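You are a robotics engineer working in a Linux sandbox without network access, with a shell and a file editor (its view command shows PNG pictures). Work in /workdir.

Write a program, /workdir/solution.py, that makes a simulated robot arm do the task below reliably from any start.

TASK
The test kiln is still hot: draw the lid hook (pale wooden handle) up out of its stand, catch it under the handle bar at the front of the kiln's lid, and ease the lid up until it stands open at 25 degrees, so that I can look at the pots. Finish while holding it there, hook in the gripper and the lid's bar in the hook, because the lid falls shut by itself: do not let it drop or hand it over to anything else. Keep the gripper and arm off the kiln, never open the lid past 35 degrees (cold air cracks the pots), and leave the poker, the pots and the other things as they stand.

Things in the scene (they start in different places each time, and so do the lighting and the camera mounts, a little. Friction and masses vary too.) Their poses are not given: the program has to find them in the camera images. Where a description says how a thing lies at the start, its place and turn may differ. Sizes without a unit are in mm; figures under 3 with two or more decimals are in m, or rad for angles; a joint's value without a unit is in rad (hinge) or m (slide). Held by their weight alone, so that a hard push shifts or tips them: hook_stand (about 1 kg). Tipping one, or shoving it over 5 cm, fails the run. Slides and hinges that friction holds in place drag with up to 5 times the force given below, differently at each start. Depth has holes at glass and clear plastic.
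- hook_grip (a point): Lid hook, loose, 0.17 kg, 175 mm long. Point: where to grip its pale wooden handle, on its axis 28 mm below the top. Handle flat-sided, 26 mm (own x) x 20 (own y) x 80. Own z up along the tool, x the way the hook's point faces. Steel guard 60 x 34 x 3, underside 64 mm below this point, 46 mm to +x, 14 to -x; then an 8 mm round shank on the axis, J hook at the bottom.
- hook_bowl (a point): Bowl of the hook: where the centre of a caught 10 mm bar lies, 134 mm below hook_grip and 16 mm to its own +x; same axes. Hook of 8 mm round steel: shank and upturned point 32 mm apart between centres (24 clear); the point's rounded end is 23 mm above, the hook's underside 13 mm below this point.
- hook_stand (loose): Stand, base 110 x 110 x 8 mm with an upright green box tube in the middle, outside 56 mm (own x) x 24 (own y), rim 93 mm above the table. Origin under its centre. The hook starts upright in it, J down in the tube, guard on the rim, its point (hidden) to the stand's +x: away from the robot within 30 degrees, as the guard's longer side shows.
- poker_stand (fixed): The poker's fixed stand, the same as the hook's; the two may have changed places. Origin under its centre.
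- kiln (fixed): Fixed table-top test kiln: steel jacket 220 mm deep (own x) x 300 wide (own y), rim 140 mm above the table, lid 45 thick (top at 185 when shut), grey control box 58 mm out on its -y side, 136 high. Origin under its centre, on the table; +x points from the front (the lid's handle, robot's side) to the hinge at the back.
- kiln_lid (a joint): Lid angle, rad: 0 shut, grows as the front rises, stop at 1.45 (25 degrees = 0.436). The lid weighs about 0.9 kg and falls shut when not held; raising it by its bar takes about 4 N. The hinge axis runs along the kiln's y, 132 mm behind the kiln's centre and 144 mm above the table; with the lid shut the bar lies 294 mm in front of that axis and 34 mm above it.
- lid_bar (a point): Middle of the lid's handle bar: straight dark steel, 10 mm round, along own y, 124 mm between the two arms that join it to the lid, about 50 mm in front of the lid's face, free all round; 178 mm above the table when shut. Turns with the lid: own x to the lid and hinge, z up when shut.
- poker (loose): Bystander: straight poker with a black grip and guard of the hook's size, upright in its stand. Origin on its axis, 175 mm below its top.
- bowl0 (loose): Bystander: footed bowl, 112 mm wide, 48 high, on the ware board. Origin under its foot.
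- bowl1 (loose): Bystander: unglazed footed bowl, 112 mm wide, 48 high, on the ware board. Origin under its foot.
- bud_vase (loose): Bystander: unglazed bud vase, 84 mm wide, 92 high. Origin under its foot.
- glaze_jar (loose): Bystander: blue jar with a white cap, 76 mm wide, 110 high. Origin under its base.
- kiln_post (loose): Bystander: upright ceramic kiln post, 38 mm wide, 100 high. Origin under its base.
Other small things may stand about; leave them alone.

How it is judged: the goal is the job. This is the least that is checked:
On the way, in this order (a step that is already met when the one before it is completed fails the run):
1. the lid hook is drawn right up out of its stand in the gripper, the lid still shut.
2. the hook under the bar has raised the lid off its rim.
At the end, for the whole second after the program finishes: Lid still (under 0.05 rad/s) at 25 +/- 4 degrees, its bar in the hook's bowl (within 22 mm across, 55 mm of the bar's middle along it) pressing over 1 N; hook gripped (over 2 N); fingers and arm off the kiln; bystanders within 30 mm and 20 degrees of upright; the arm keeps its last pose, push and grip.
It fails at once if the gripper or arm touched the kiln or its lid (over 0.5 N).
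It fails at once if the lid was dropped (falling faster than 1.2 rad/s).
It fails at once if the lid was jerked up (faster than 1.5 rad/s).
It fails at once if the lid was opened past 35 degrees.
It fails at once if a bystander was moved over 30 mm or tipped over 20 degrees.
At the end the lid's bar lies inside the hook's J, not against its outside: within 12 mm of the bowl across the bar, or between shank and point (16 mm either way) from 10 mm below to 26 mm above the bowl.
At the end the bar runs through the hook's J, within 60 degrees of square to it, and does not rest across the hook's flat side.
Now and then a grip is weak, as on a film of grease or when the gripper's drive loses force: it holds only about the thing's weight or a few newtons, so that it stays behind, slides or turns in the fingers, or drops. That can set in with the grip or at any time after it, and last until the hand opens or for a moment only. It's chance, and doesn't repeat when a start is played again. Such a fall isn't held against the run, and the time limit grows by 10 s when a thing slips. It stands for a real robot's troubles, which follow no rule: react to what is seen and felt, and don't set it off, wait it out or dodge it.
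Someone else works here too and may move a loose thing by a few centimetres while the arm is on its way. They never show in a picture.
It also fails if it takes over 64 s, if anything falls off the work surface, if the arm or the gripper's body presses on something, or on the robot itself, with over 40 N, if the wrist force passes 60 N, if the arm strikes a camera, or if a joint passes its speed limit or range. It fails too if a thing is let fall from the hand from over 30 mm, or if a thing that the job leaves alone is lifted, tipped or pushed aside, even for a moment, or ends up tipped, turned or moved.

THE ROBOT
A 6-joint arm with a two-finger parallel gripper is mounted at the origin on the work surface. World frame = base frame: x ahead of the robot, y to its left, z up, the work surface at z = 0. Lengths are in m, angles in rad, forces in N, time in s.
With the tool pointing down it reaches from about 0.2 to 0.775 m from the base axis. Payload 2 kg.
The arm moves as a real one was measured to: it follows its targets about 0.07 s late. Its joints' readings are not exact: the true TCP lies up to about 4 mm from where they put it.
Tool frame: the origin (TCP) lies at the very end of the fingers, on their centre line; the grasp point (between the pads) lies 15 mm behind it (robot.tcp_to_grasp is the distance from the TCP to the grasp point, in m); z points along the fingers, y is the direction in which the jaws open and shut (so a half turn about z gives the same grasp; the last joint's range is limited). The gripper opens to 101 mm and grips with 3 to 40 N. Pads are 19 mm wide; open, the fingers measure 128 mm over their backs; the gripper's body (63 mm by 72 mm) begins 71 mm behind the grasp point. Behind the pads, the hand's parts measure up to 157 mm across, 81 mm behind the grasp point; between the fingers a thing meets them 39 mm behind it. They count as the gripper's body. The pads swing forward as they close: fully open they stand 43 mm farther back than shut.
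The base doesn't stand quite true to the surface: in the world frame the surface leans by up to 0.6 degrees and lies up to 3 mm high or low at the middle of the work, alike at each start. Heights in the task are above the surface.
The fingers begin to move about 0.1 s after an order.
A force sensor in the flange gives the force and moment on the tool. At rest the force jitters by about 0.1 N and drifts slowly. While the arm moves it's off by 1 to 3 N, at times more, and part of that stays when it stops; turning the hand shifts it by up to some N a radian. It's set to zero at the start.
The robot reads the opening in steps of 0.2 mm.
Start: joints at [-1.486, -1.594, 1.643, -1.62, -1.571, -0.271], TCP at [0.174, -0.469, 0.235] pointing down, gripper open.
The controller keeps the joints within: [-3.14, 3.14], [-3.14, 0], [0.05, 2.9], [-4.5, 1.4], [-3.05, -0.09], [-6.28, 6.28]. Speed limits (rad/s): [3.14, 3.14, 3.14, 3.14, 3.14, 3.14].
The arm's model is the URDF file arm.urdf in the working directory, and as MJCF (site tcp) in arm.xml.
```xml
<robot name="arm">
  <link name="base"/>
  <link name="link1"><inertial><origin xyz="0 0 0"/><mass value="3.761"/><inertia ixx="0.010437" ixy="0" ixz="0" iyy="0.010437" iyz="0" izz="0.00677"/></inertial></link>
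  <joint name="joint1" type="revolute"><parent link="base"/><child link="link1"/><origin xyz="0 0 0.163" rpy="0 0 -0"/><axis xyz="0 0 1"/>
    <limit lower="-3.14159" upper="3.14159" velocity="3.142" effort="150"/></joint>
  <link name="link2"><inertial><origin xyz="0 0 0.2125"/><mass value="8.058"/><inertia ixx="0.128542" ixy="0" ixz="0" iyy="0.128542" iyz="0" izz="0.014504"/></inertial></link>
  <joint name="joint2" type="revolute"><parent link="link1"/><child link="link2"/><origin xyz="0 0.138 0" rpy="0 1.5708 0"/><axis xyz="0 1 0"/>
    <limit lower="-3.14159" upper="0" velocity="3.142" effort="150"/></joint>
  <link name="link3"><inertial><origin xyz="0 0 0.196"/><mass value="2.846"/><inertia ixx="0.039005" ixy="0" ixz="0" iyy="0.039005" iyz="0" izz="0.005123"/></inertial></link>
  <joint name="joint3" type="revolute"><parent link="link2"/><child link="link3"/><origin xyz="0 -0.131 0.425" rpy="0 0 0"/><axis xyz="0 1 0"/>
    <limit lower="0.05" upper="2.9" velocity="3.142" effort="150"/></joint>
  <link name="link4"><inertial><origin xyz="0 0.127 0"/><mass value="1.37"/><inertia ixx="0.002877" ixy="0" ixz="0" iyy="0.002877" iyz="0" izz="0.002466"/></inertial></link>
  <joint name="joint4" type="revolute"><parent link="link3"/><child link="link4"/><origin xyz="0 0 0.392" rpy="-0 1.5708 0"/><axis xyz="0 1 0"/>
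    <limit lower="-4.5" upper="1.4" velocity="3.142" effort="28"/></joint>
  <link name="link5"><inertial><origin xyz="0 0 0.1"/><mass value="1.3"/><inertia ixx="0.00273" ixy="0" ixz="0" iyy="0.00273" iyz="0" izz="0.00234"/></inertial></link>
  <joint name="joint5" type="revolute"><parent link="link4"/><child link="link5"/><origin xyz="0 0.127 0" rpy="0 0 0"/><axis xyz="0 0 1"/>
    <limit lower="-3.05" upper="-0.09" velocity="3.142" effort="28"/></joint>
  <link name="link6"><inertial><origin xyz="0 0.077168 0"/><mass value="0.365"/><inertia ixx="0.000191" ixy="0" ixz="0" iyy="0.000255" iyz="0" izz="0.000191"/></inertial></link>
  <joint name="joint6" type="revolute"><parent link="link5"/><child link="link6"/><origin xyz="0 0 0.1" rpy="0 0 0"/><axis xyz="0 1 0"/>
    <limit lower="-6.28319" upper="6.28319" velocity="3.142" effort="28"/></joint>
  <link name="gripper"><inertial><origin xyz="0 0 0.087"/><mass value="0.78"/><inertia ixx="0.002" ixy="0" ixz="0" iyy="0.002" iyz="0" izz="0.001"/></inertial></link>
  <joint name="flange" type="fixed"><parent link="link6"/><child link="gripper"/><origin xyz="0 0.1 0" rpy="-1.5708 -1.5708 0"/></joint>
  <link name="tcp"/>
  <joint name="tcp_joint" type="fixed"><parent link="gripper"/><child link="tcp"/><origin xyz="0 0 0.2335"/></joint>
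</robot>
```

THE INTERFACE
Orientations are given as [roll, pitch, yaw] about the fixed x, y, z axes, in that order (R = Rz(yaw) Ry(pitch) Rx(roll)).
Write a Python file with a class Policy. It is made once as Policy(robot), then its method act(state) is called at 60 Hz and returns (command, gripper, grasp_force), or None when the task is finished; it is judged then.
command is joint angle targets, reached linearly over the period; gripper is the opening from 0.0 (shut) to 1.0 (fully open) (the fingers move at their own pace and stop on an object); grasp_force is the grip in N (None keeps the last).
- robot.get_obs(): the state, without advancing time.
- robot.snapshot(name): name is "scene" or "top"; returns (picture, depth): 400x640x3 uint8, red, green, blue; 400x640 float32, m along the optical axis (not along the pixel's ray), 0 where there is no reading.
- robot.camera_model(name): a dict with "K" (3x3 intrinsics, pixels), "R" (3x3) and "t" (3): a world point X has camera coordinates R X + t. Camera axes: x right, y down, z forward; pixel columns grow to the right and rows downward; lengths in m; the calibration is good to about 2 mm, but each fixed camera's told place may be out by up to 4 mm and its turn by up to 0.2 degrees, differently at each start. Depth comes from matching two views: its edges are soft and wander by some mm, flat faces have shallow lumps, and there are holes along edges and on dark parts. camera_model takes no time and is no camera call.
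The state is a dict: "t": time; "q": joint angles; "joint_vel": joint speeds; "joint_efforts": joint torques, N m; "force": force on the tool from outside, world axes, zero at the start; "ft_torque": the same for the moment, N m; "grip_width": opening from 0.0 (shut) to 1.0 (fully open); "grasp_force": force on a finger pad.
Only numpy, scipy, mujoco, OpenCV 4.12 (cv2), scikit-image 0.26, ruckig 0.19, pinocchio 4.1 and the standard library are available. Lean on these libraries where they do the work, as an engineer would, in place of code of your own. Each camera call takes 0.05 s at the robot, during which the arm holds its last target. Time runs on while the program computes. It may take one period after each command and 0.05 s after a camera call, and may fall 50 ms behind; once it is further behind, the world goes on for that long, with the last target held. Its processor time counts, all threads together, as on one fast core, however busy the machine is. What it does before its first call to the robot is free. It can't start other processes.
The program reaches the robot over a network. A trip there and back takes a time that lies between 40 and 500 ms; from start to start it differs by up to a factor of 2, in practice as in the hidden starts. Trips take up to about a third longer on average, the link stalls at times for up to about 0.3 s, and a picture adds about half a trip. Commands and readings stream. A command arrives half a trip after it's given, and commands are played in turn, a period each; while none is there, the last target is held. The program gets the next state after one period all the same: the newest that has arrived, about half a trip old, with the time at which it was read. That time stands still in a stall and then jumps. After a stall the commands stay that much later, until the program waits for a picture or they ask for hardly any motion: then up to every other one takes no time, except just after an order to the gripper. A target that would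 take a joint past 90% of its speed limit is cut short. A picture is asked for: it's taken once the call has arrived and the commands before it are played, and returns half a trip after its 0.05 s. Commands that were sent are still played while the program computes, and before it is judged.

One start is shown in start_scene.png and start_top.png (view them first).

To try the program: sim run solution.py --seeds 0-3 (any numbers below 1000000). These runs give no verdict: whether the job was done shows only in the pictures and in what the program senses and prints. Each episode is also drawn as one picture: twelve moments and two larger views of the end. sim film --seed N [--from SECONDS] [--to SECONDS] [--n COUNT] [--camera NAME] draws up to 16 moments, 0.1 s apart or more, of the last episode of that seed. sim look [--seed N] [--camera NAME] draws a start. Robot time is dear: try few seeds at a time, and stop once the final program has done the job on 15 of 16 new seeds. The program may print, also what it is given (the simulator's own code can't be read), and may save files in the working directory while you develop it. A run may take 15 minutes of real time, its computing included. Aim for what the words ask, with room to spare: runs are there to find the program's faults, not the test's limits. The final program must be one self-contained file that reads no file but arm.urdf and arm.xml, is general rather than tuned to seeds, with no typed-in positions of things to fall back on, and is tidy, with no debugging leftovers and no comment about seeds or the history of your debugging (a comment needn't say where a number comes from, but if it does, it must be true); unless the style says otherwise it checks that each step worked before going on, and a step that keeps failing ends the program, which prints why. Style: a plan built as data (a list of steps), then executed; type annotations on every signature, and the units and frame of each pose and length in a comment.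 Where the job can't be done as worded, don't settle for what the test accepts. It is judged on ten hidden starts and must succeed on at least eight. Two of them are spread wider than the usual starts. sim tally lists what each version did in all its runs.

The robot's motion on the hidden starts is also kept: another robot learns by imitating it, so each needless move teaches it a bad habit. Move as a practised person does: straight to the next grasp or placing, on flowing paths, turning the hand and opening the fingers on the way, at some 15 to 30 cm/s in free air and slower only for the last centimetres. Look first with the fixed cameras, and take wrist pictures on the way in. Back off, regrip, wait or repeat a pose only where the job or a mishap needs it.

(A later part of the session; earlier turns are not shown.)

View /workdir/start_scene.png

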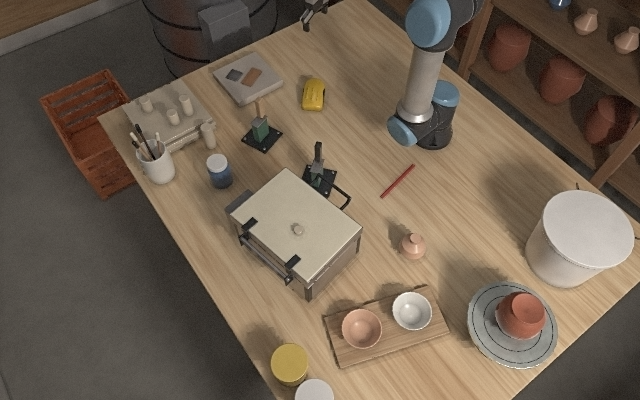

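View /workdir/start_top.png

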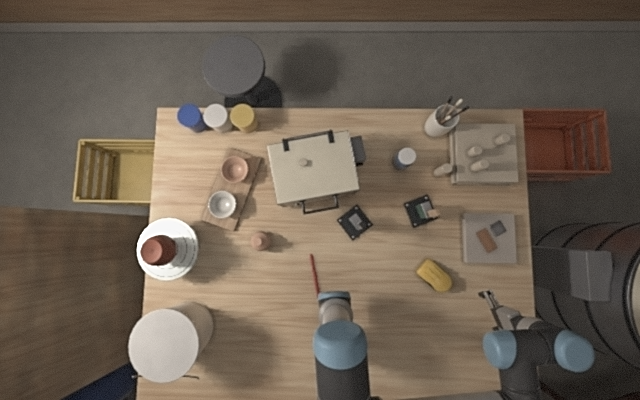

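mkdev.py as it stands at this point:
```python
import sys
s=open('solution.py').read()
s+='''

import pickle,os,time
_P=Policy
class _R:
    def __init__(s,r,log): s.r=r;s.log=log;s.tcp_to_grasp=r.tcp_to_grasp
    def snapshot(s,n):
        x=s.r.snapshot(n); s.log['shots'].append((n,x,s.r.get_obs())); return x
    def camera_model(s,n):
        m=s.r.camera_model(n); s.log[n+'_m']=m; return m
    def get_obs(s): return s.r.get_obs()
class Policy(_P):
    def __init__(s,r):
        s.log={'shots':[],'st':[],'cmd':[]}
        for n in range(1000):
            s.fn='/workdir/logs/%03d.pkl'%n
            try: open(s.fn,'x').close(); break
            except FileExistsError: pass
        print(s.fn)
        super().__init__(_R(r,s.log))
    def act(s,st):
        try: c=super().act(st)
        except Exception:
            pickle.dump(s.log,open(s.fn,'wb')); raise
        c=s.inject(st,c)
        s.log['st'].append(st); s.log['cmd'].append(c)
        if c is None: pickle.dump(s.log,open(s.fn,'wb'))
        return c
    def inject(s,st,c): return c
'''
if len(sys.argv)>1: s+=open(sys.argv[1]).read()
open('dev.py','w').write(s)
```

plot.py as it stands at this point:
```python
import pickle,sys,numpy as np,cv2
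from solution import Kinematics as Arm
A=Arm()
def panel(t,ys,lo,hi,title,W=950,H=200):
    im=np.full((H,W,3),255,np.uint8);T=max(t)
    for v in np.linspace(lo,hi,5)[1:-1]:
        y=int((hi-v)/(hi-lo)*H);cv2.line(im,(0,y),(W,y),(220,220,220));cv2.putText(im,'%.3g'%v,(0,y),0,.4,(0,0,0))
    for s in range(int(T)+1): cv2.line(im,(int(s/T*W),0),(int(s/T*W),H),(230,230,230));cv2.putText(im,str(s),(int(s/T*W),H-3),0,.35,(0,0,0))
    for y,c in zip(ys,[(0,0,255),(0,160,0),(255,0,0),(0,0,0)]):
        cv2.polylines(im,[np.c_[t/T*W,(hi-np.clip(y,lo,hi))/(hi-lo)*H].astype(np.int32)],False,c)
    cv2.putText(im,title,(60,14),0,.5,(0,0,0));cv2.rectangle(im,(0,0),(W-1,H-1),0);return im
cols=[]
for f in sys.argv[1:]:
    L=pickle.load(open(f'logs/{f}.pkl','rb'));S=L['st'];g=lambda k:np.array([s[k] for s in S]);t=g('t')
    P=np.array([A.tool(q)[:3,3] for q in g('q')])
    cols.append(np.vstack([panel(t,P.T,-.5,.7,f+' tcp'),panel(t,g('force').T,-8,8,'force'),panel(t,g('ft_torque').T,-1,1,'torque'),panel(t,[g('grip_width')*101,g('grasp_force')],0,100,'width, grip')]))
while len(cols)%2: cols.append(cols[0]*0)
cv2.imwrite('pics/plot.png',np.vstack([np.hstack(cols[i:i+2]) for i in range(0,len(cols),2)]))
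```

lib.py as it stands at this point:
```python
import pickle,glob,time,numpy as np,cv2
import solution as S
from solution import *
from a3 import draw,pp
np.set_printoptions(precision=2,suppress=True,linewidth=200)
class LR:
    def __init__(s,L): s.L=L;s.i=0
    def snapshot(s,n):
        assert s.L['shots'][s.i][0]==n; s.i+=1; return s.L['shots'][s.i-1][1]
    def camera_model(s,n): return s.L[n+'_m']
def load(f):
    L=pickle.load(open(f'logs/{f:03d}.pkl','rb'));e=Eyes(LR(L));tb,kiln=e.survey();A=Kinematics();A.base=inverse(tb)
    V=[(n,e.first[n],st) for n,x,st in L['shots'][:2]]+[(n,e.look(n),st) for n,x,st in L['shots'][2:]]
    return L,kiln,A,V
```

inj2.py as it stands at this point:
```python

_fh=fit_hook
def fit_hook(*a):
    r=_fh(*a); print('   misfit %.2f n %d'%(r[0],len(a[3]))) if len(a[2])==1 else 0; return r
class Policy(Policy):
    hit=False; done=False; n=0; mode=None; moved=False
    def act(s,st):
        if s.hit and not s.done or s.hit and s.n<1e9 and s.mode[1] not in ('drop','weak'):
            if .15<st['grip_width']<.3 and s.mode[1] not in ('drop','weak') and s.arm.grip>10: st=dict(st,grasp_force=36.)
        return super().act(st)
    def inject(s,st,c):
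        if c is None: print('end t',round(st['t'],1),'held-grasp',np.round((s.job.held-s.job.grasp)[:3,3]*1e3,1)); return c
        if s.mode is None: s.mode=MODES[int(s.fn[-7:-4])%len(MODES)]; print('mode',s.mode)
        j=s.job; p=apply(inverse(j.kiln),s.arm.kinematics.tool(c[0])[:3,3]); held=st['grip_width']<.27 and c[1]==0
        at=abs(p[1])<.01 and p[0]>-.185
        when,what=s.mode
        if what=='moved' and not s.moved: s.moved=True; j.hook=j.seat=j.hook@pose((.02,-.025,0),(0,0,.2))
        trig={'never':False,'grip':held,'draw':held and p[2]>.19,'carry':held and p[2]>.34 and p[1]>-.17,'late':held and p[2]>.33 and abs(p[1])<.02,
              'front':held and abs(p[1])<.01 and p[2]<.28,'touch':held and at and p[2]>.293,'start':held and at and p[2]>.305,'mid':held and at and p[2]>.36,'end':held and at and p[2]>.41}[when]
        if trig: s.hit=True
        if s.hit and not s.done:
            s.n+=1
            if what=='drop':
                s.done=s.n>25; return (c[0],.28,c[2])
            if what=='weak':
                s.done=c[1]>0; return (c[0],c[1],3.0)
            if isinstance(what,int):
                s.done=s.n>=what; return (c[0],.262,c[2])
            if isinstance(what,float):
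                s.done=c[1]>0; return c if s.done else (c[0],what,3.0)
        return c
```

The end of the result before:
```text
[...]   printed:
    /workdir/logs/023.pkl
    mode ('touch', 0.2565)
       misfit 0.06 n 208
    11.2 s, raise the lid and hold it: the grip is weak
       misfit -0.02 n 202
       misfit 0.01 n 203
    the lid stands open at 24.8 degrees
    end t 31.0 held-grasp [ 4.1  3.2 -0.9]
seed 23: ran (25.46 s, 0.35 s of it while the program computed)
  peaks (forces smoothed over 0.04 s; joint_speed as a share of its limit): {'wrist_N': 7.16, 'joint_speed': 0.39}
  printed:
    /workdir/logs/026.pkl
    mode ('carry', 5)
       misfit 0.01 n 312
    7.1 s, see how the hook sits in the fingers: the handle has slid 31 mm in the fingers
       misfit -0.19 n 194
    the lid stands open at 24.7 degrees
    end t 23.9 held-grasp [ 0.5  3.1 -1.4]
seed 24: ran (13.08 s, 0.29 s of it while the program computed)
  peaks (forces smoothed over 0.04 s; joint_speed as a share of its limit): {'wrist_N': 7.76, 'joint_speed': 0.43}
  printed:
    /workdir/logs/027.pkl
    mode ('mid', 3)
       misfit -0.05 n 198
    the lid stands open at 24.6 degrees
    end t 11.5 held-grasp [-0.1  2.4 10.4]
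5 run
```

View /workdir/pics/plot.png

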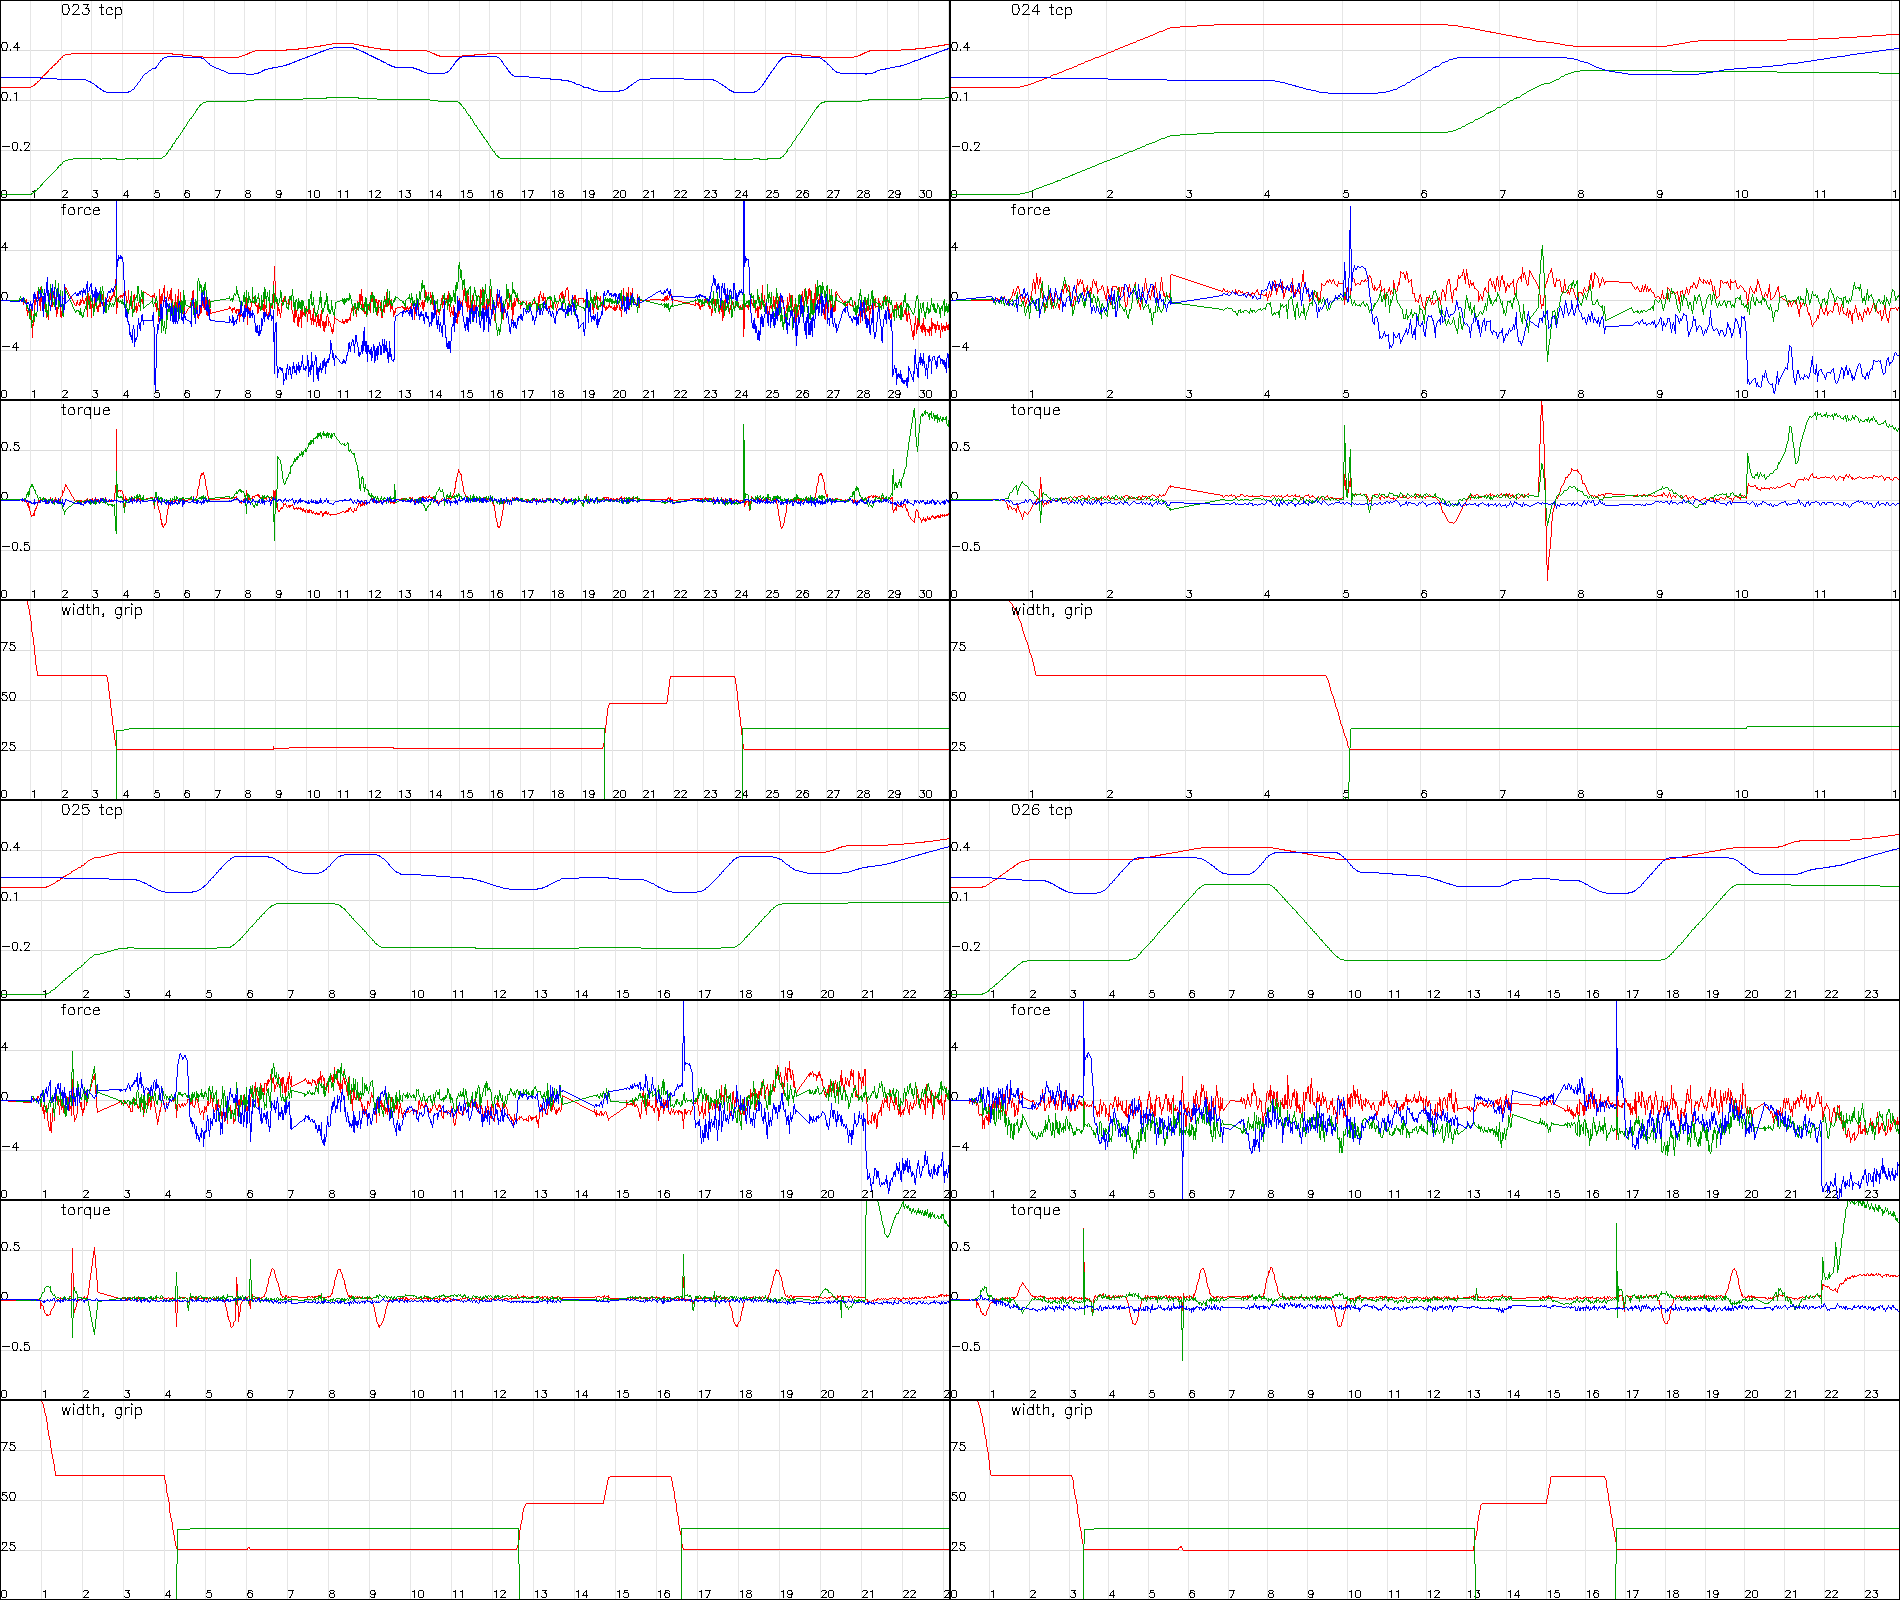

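```bash
cd /workdir; cp inj2.py i.py; sed -i 's/and s.arm.grip>10: st/and (s.arm.grip>10): st/' i.py; cat >> i.py <<'E'
    def __init__(s,r):
        super().__init__(r); f=s.arm.sense
        s.arm.sense=lambda st: f(dict(st,grasp_force=36.) if s.hit and not s.done and isinstance(s.mode[1],float) else st)
MODES=[('touch',.2571),('end','drop'),('grip','drop'),('touch',.2574),('end','drop')]
E
python3 mkdev.py i.py; sim run dev.py --seeds 25-29 | grep -v -e drawn;  python3 plot.py 030 028 029 031
```

View /workdir/pics/plot.png

```text
seed 25: ran (20.97 s, 0.88 s of it while the program computed)
  peaks (forces smoothed over 0.04 s; joint_speed as a share of its limit): {'wrist_N': 6.34, 'joint_speed': 0.31}
  printed:
    /workdir/logs/029.pkl
    mode ('end', 'drop')
       misfit 0.04 n 184
    11.4 s, raise the lid and hold it: the grip is weak
    12.0 s, take the hook off the bar: the hook is not in the fingers
    16.2 s, reach for the hook: there is no room for the fingers around the handle
    17.4 s, reach for the hook: there is no room for the fingers around the handle
    18.7 s, reach for the hook: there is no room for the fingers around the handle
    giving up: could not reach for the hook, because there is no room for the fingers around the handle
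    end t 19.5 held-grasp [1.7 6.2 1. ]
seed 26: ran (12.22 s, 0.33 s of it while the program computed)
  peaks (forces smoothed over 0.04 s; joint_speed as a share of its limit): {'wrist_N': 5.93, 'joint_speed': 0.33}
  printed:
    /workdir/logs/030.pkl
    mode ('touch', 0.2571)
       misfit -0.24 n 203
    the lid stands open at 24.6 degrees
    end t 10.7 held-grasp [1.9 3.6 0.8]
seed 27: ran (13.16 s, 0.34 s of it while the program computed)
  peaks (forces smoothed over 0.04 s; joint_speed as a share of its limit): {'wrist_N': 6.7, 'joint_speed': 0.35}
  printed:
    /workdir/logs/028.pkl
    mode ('touch', 0.2574)
       misfit -0.13 n 210
    the lid stands open at 24.0 degrees
    end t 11.6 held-grasp [-3.4  4.2 -1.4]
seed 28: ran (31.61 s, 0.41 s of it while the program computed)
  peaks (forces smoothed over 0.04 s; joint_speed as a share of its limit): {'wrist_N': 7.18, 'joint_speed': 0.47}
  printed:
    /workdir/logs/031.pkl
    mode ('end', 'drop')
       misfit -0.14 n 225
    10.8 s, raise the lid and hold it: the grip is weak
    11.4 s, take the hook off the bar: the hook is not in the fingers
       misfit 0.19 n 157
       misfit -0.23 n 157
       misfit -0.11 n 216
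    the lid stands open at 24.4 degrees
    end t 30.1 held-grasp [ 0.7 -3.9  0.5]
seed 29: stopped at 5.28 s: the force at the wrist passed 60 N (5.28 s, 0.31 s of it while the program computed)
  peaks (forces smoothed over 0.04 s; joint_speed as a share of its limit): {'wrist_N': 60.67, 'joint_speed': 0.28}
  printed:
    /workdir/logs/032.pkl
    mode ('grip', 'drop')
    4.7 s, draw the hook and carry it to the kiln: the grip is weak
5 run
```

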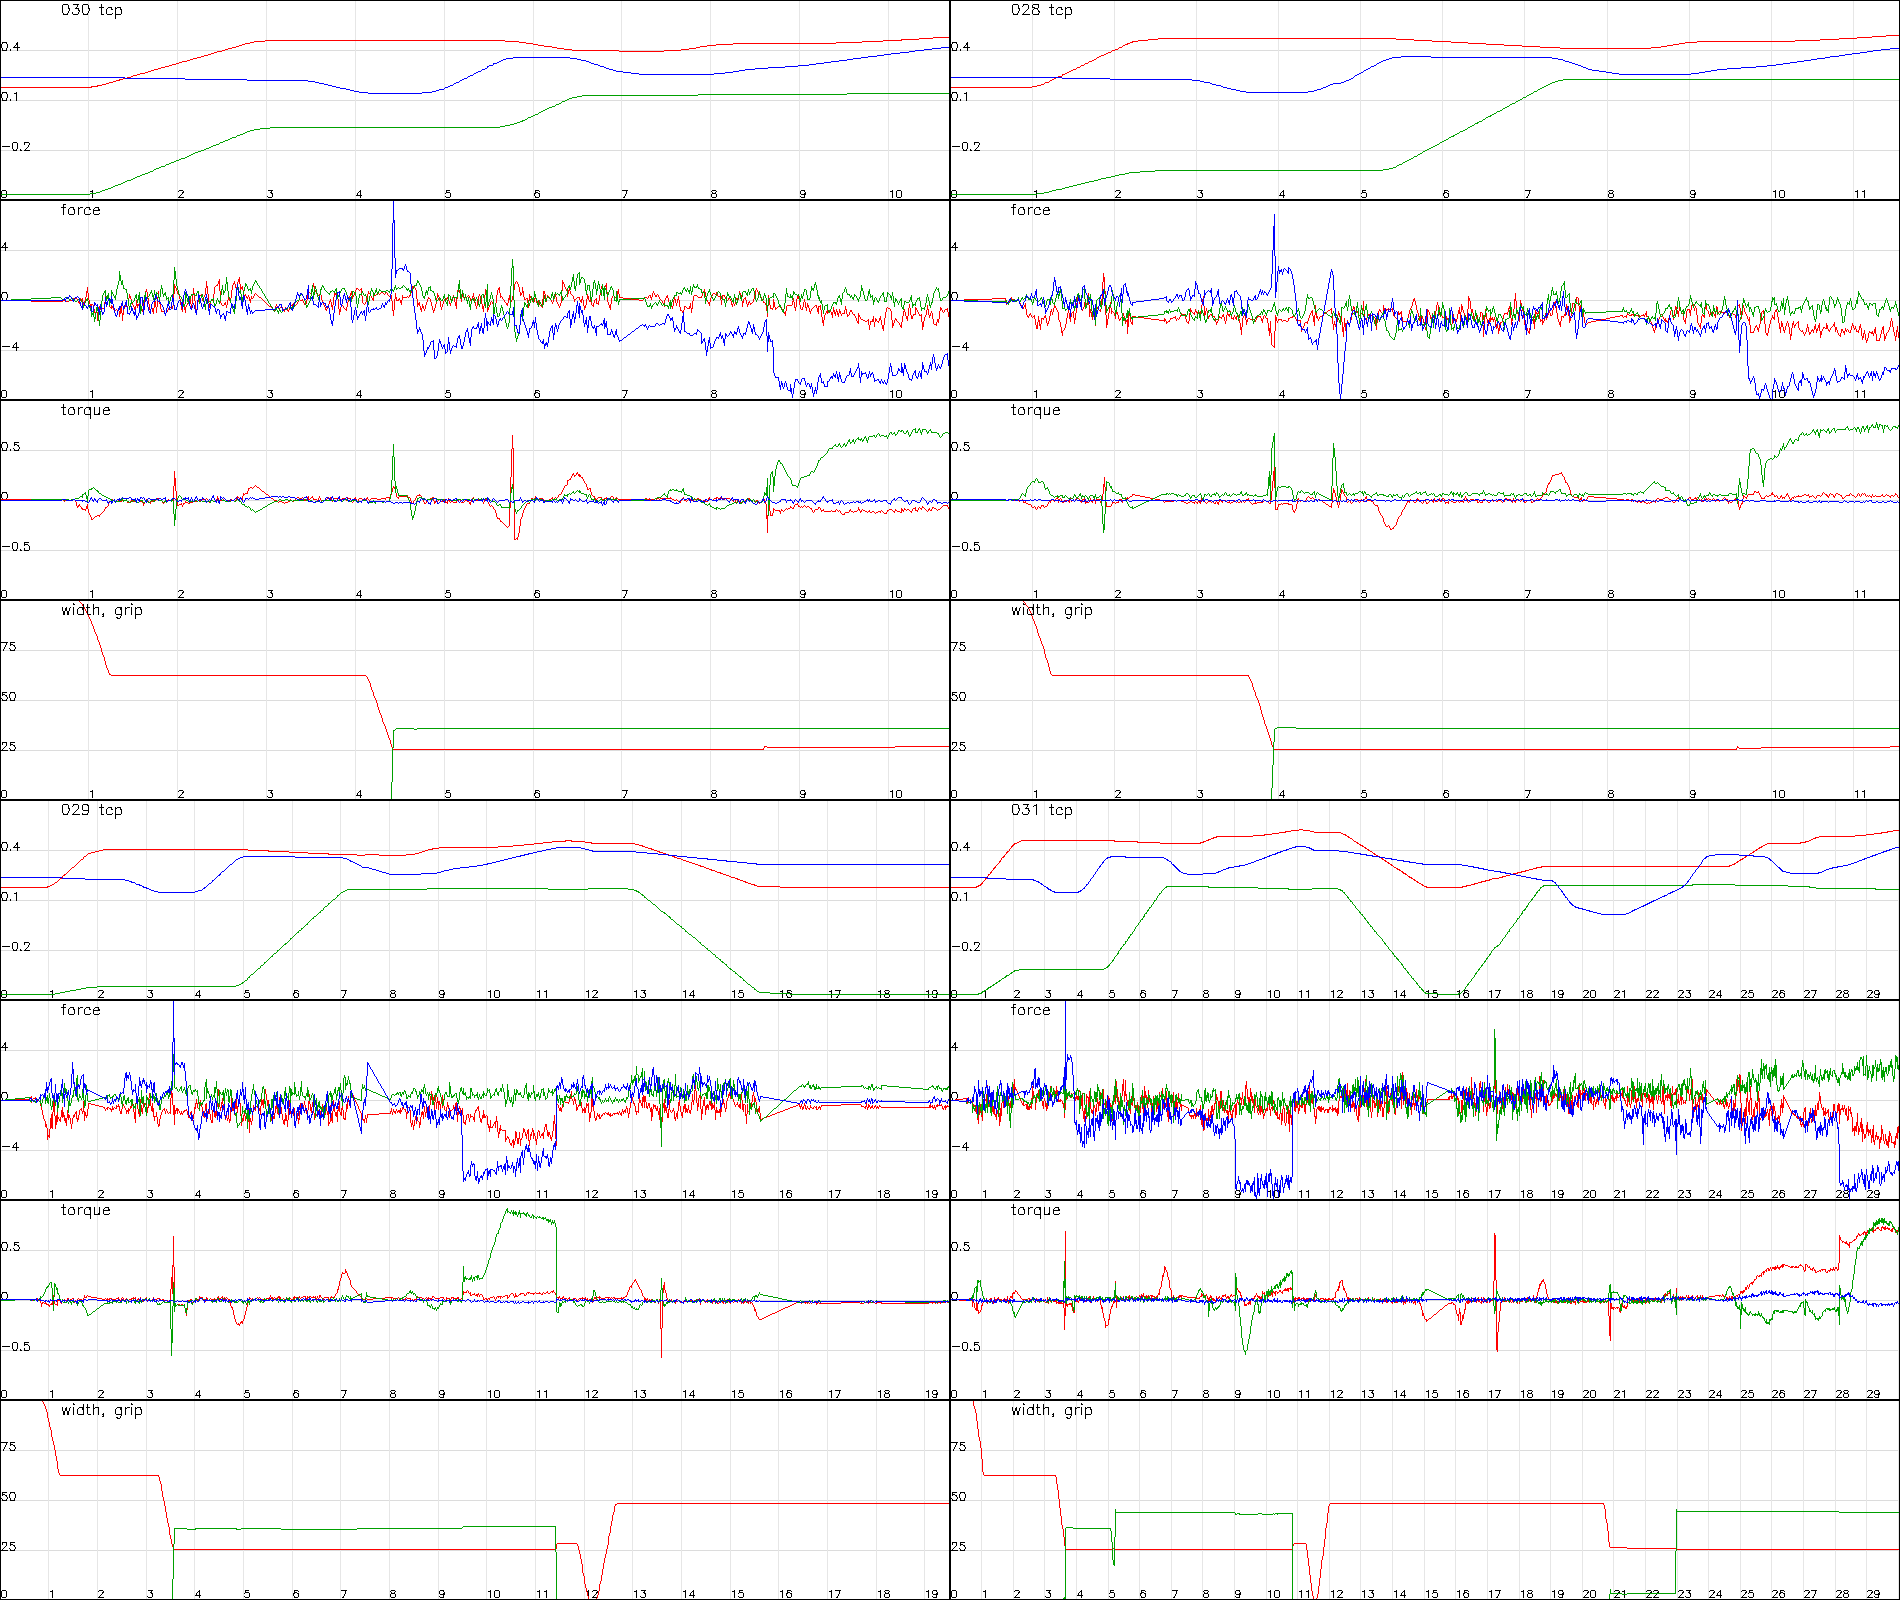

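```bash
cd /workdir; cat > a6.py <<'E'
from lib import *
L,kiln,A,V=load(29); vs=[v for _,v,_ in V[-2:]]; h=find_fallen_hook(vs); print(h)
cv2.imwrite('pics/z.png',np.hstack([draw(v,h,[HANDLE,GUARD,WIRE],7,45) for v in vs]))
tips=apply(h,-.004*UP); tips[2]=max(tips[2]-.014,.003); top=V[0][1]
T=downward_tool(tips,np.cross(UP,h[:3,2]),np.eye(4))
print(tips,hand_clearance(T,.038,apply(kiln,KILN_TOPS)),hand_clearance(T,.038,top.points[top.height>tips[2]+.015]))
for f in (20,31):
    S_=pickle.load(open(f'logs/{f:03d}.pkl','rb'))['st']; g=np.array([s['grasp_force'] for s in S_]); k=np.flatnonzero(g>41)[0]; print([(round(s['t'],2),round(s['grasp_force'])) for s in S_[k-12:k+3]])
E
python3 a6.py
```

View /workdir/pics/z.png

```text
[[-0.17  0.19 -0.97  0.2 ]
 [-0.96  0.21  0.2   0.14]
 [ 0.24  0.96  0.15  0.03]
 [ 0.    0.    0.    1.  ]]
[0.2  0.14 0.01] 0.16057441151558544 -0.0051542119675482
[(6.57, 36), (6.83, 36), (6.85, 36), (6.87, 36), (6.88, 36), (6.9, 36), (6.91, 36), (6.92, 36), (6.93, 36), (6.95, 36), (6.97, 36), (7.0, 36), (7.53, 45), (7.55, 45), (7.57, 45)]
[(5.04, 36), (5.06, 36), (5.08, 36), (5.09, 36), (5.11, 33), (5.12, 25), (5.14, 21), (5.16, 19), (5.17, 18), (5.18, 18), (5.2, 17), (5.22, 17), (5.24, 45), (5.25, 44), (5.27, 44)]
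```

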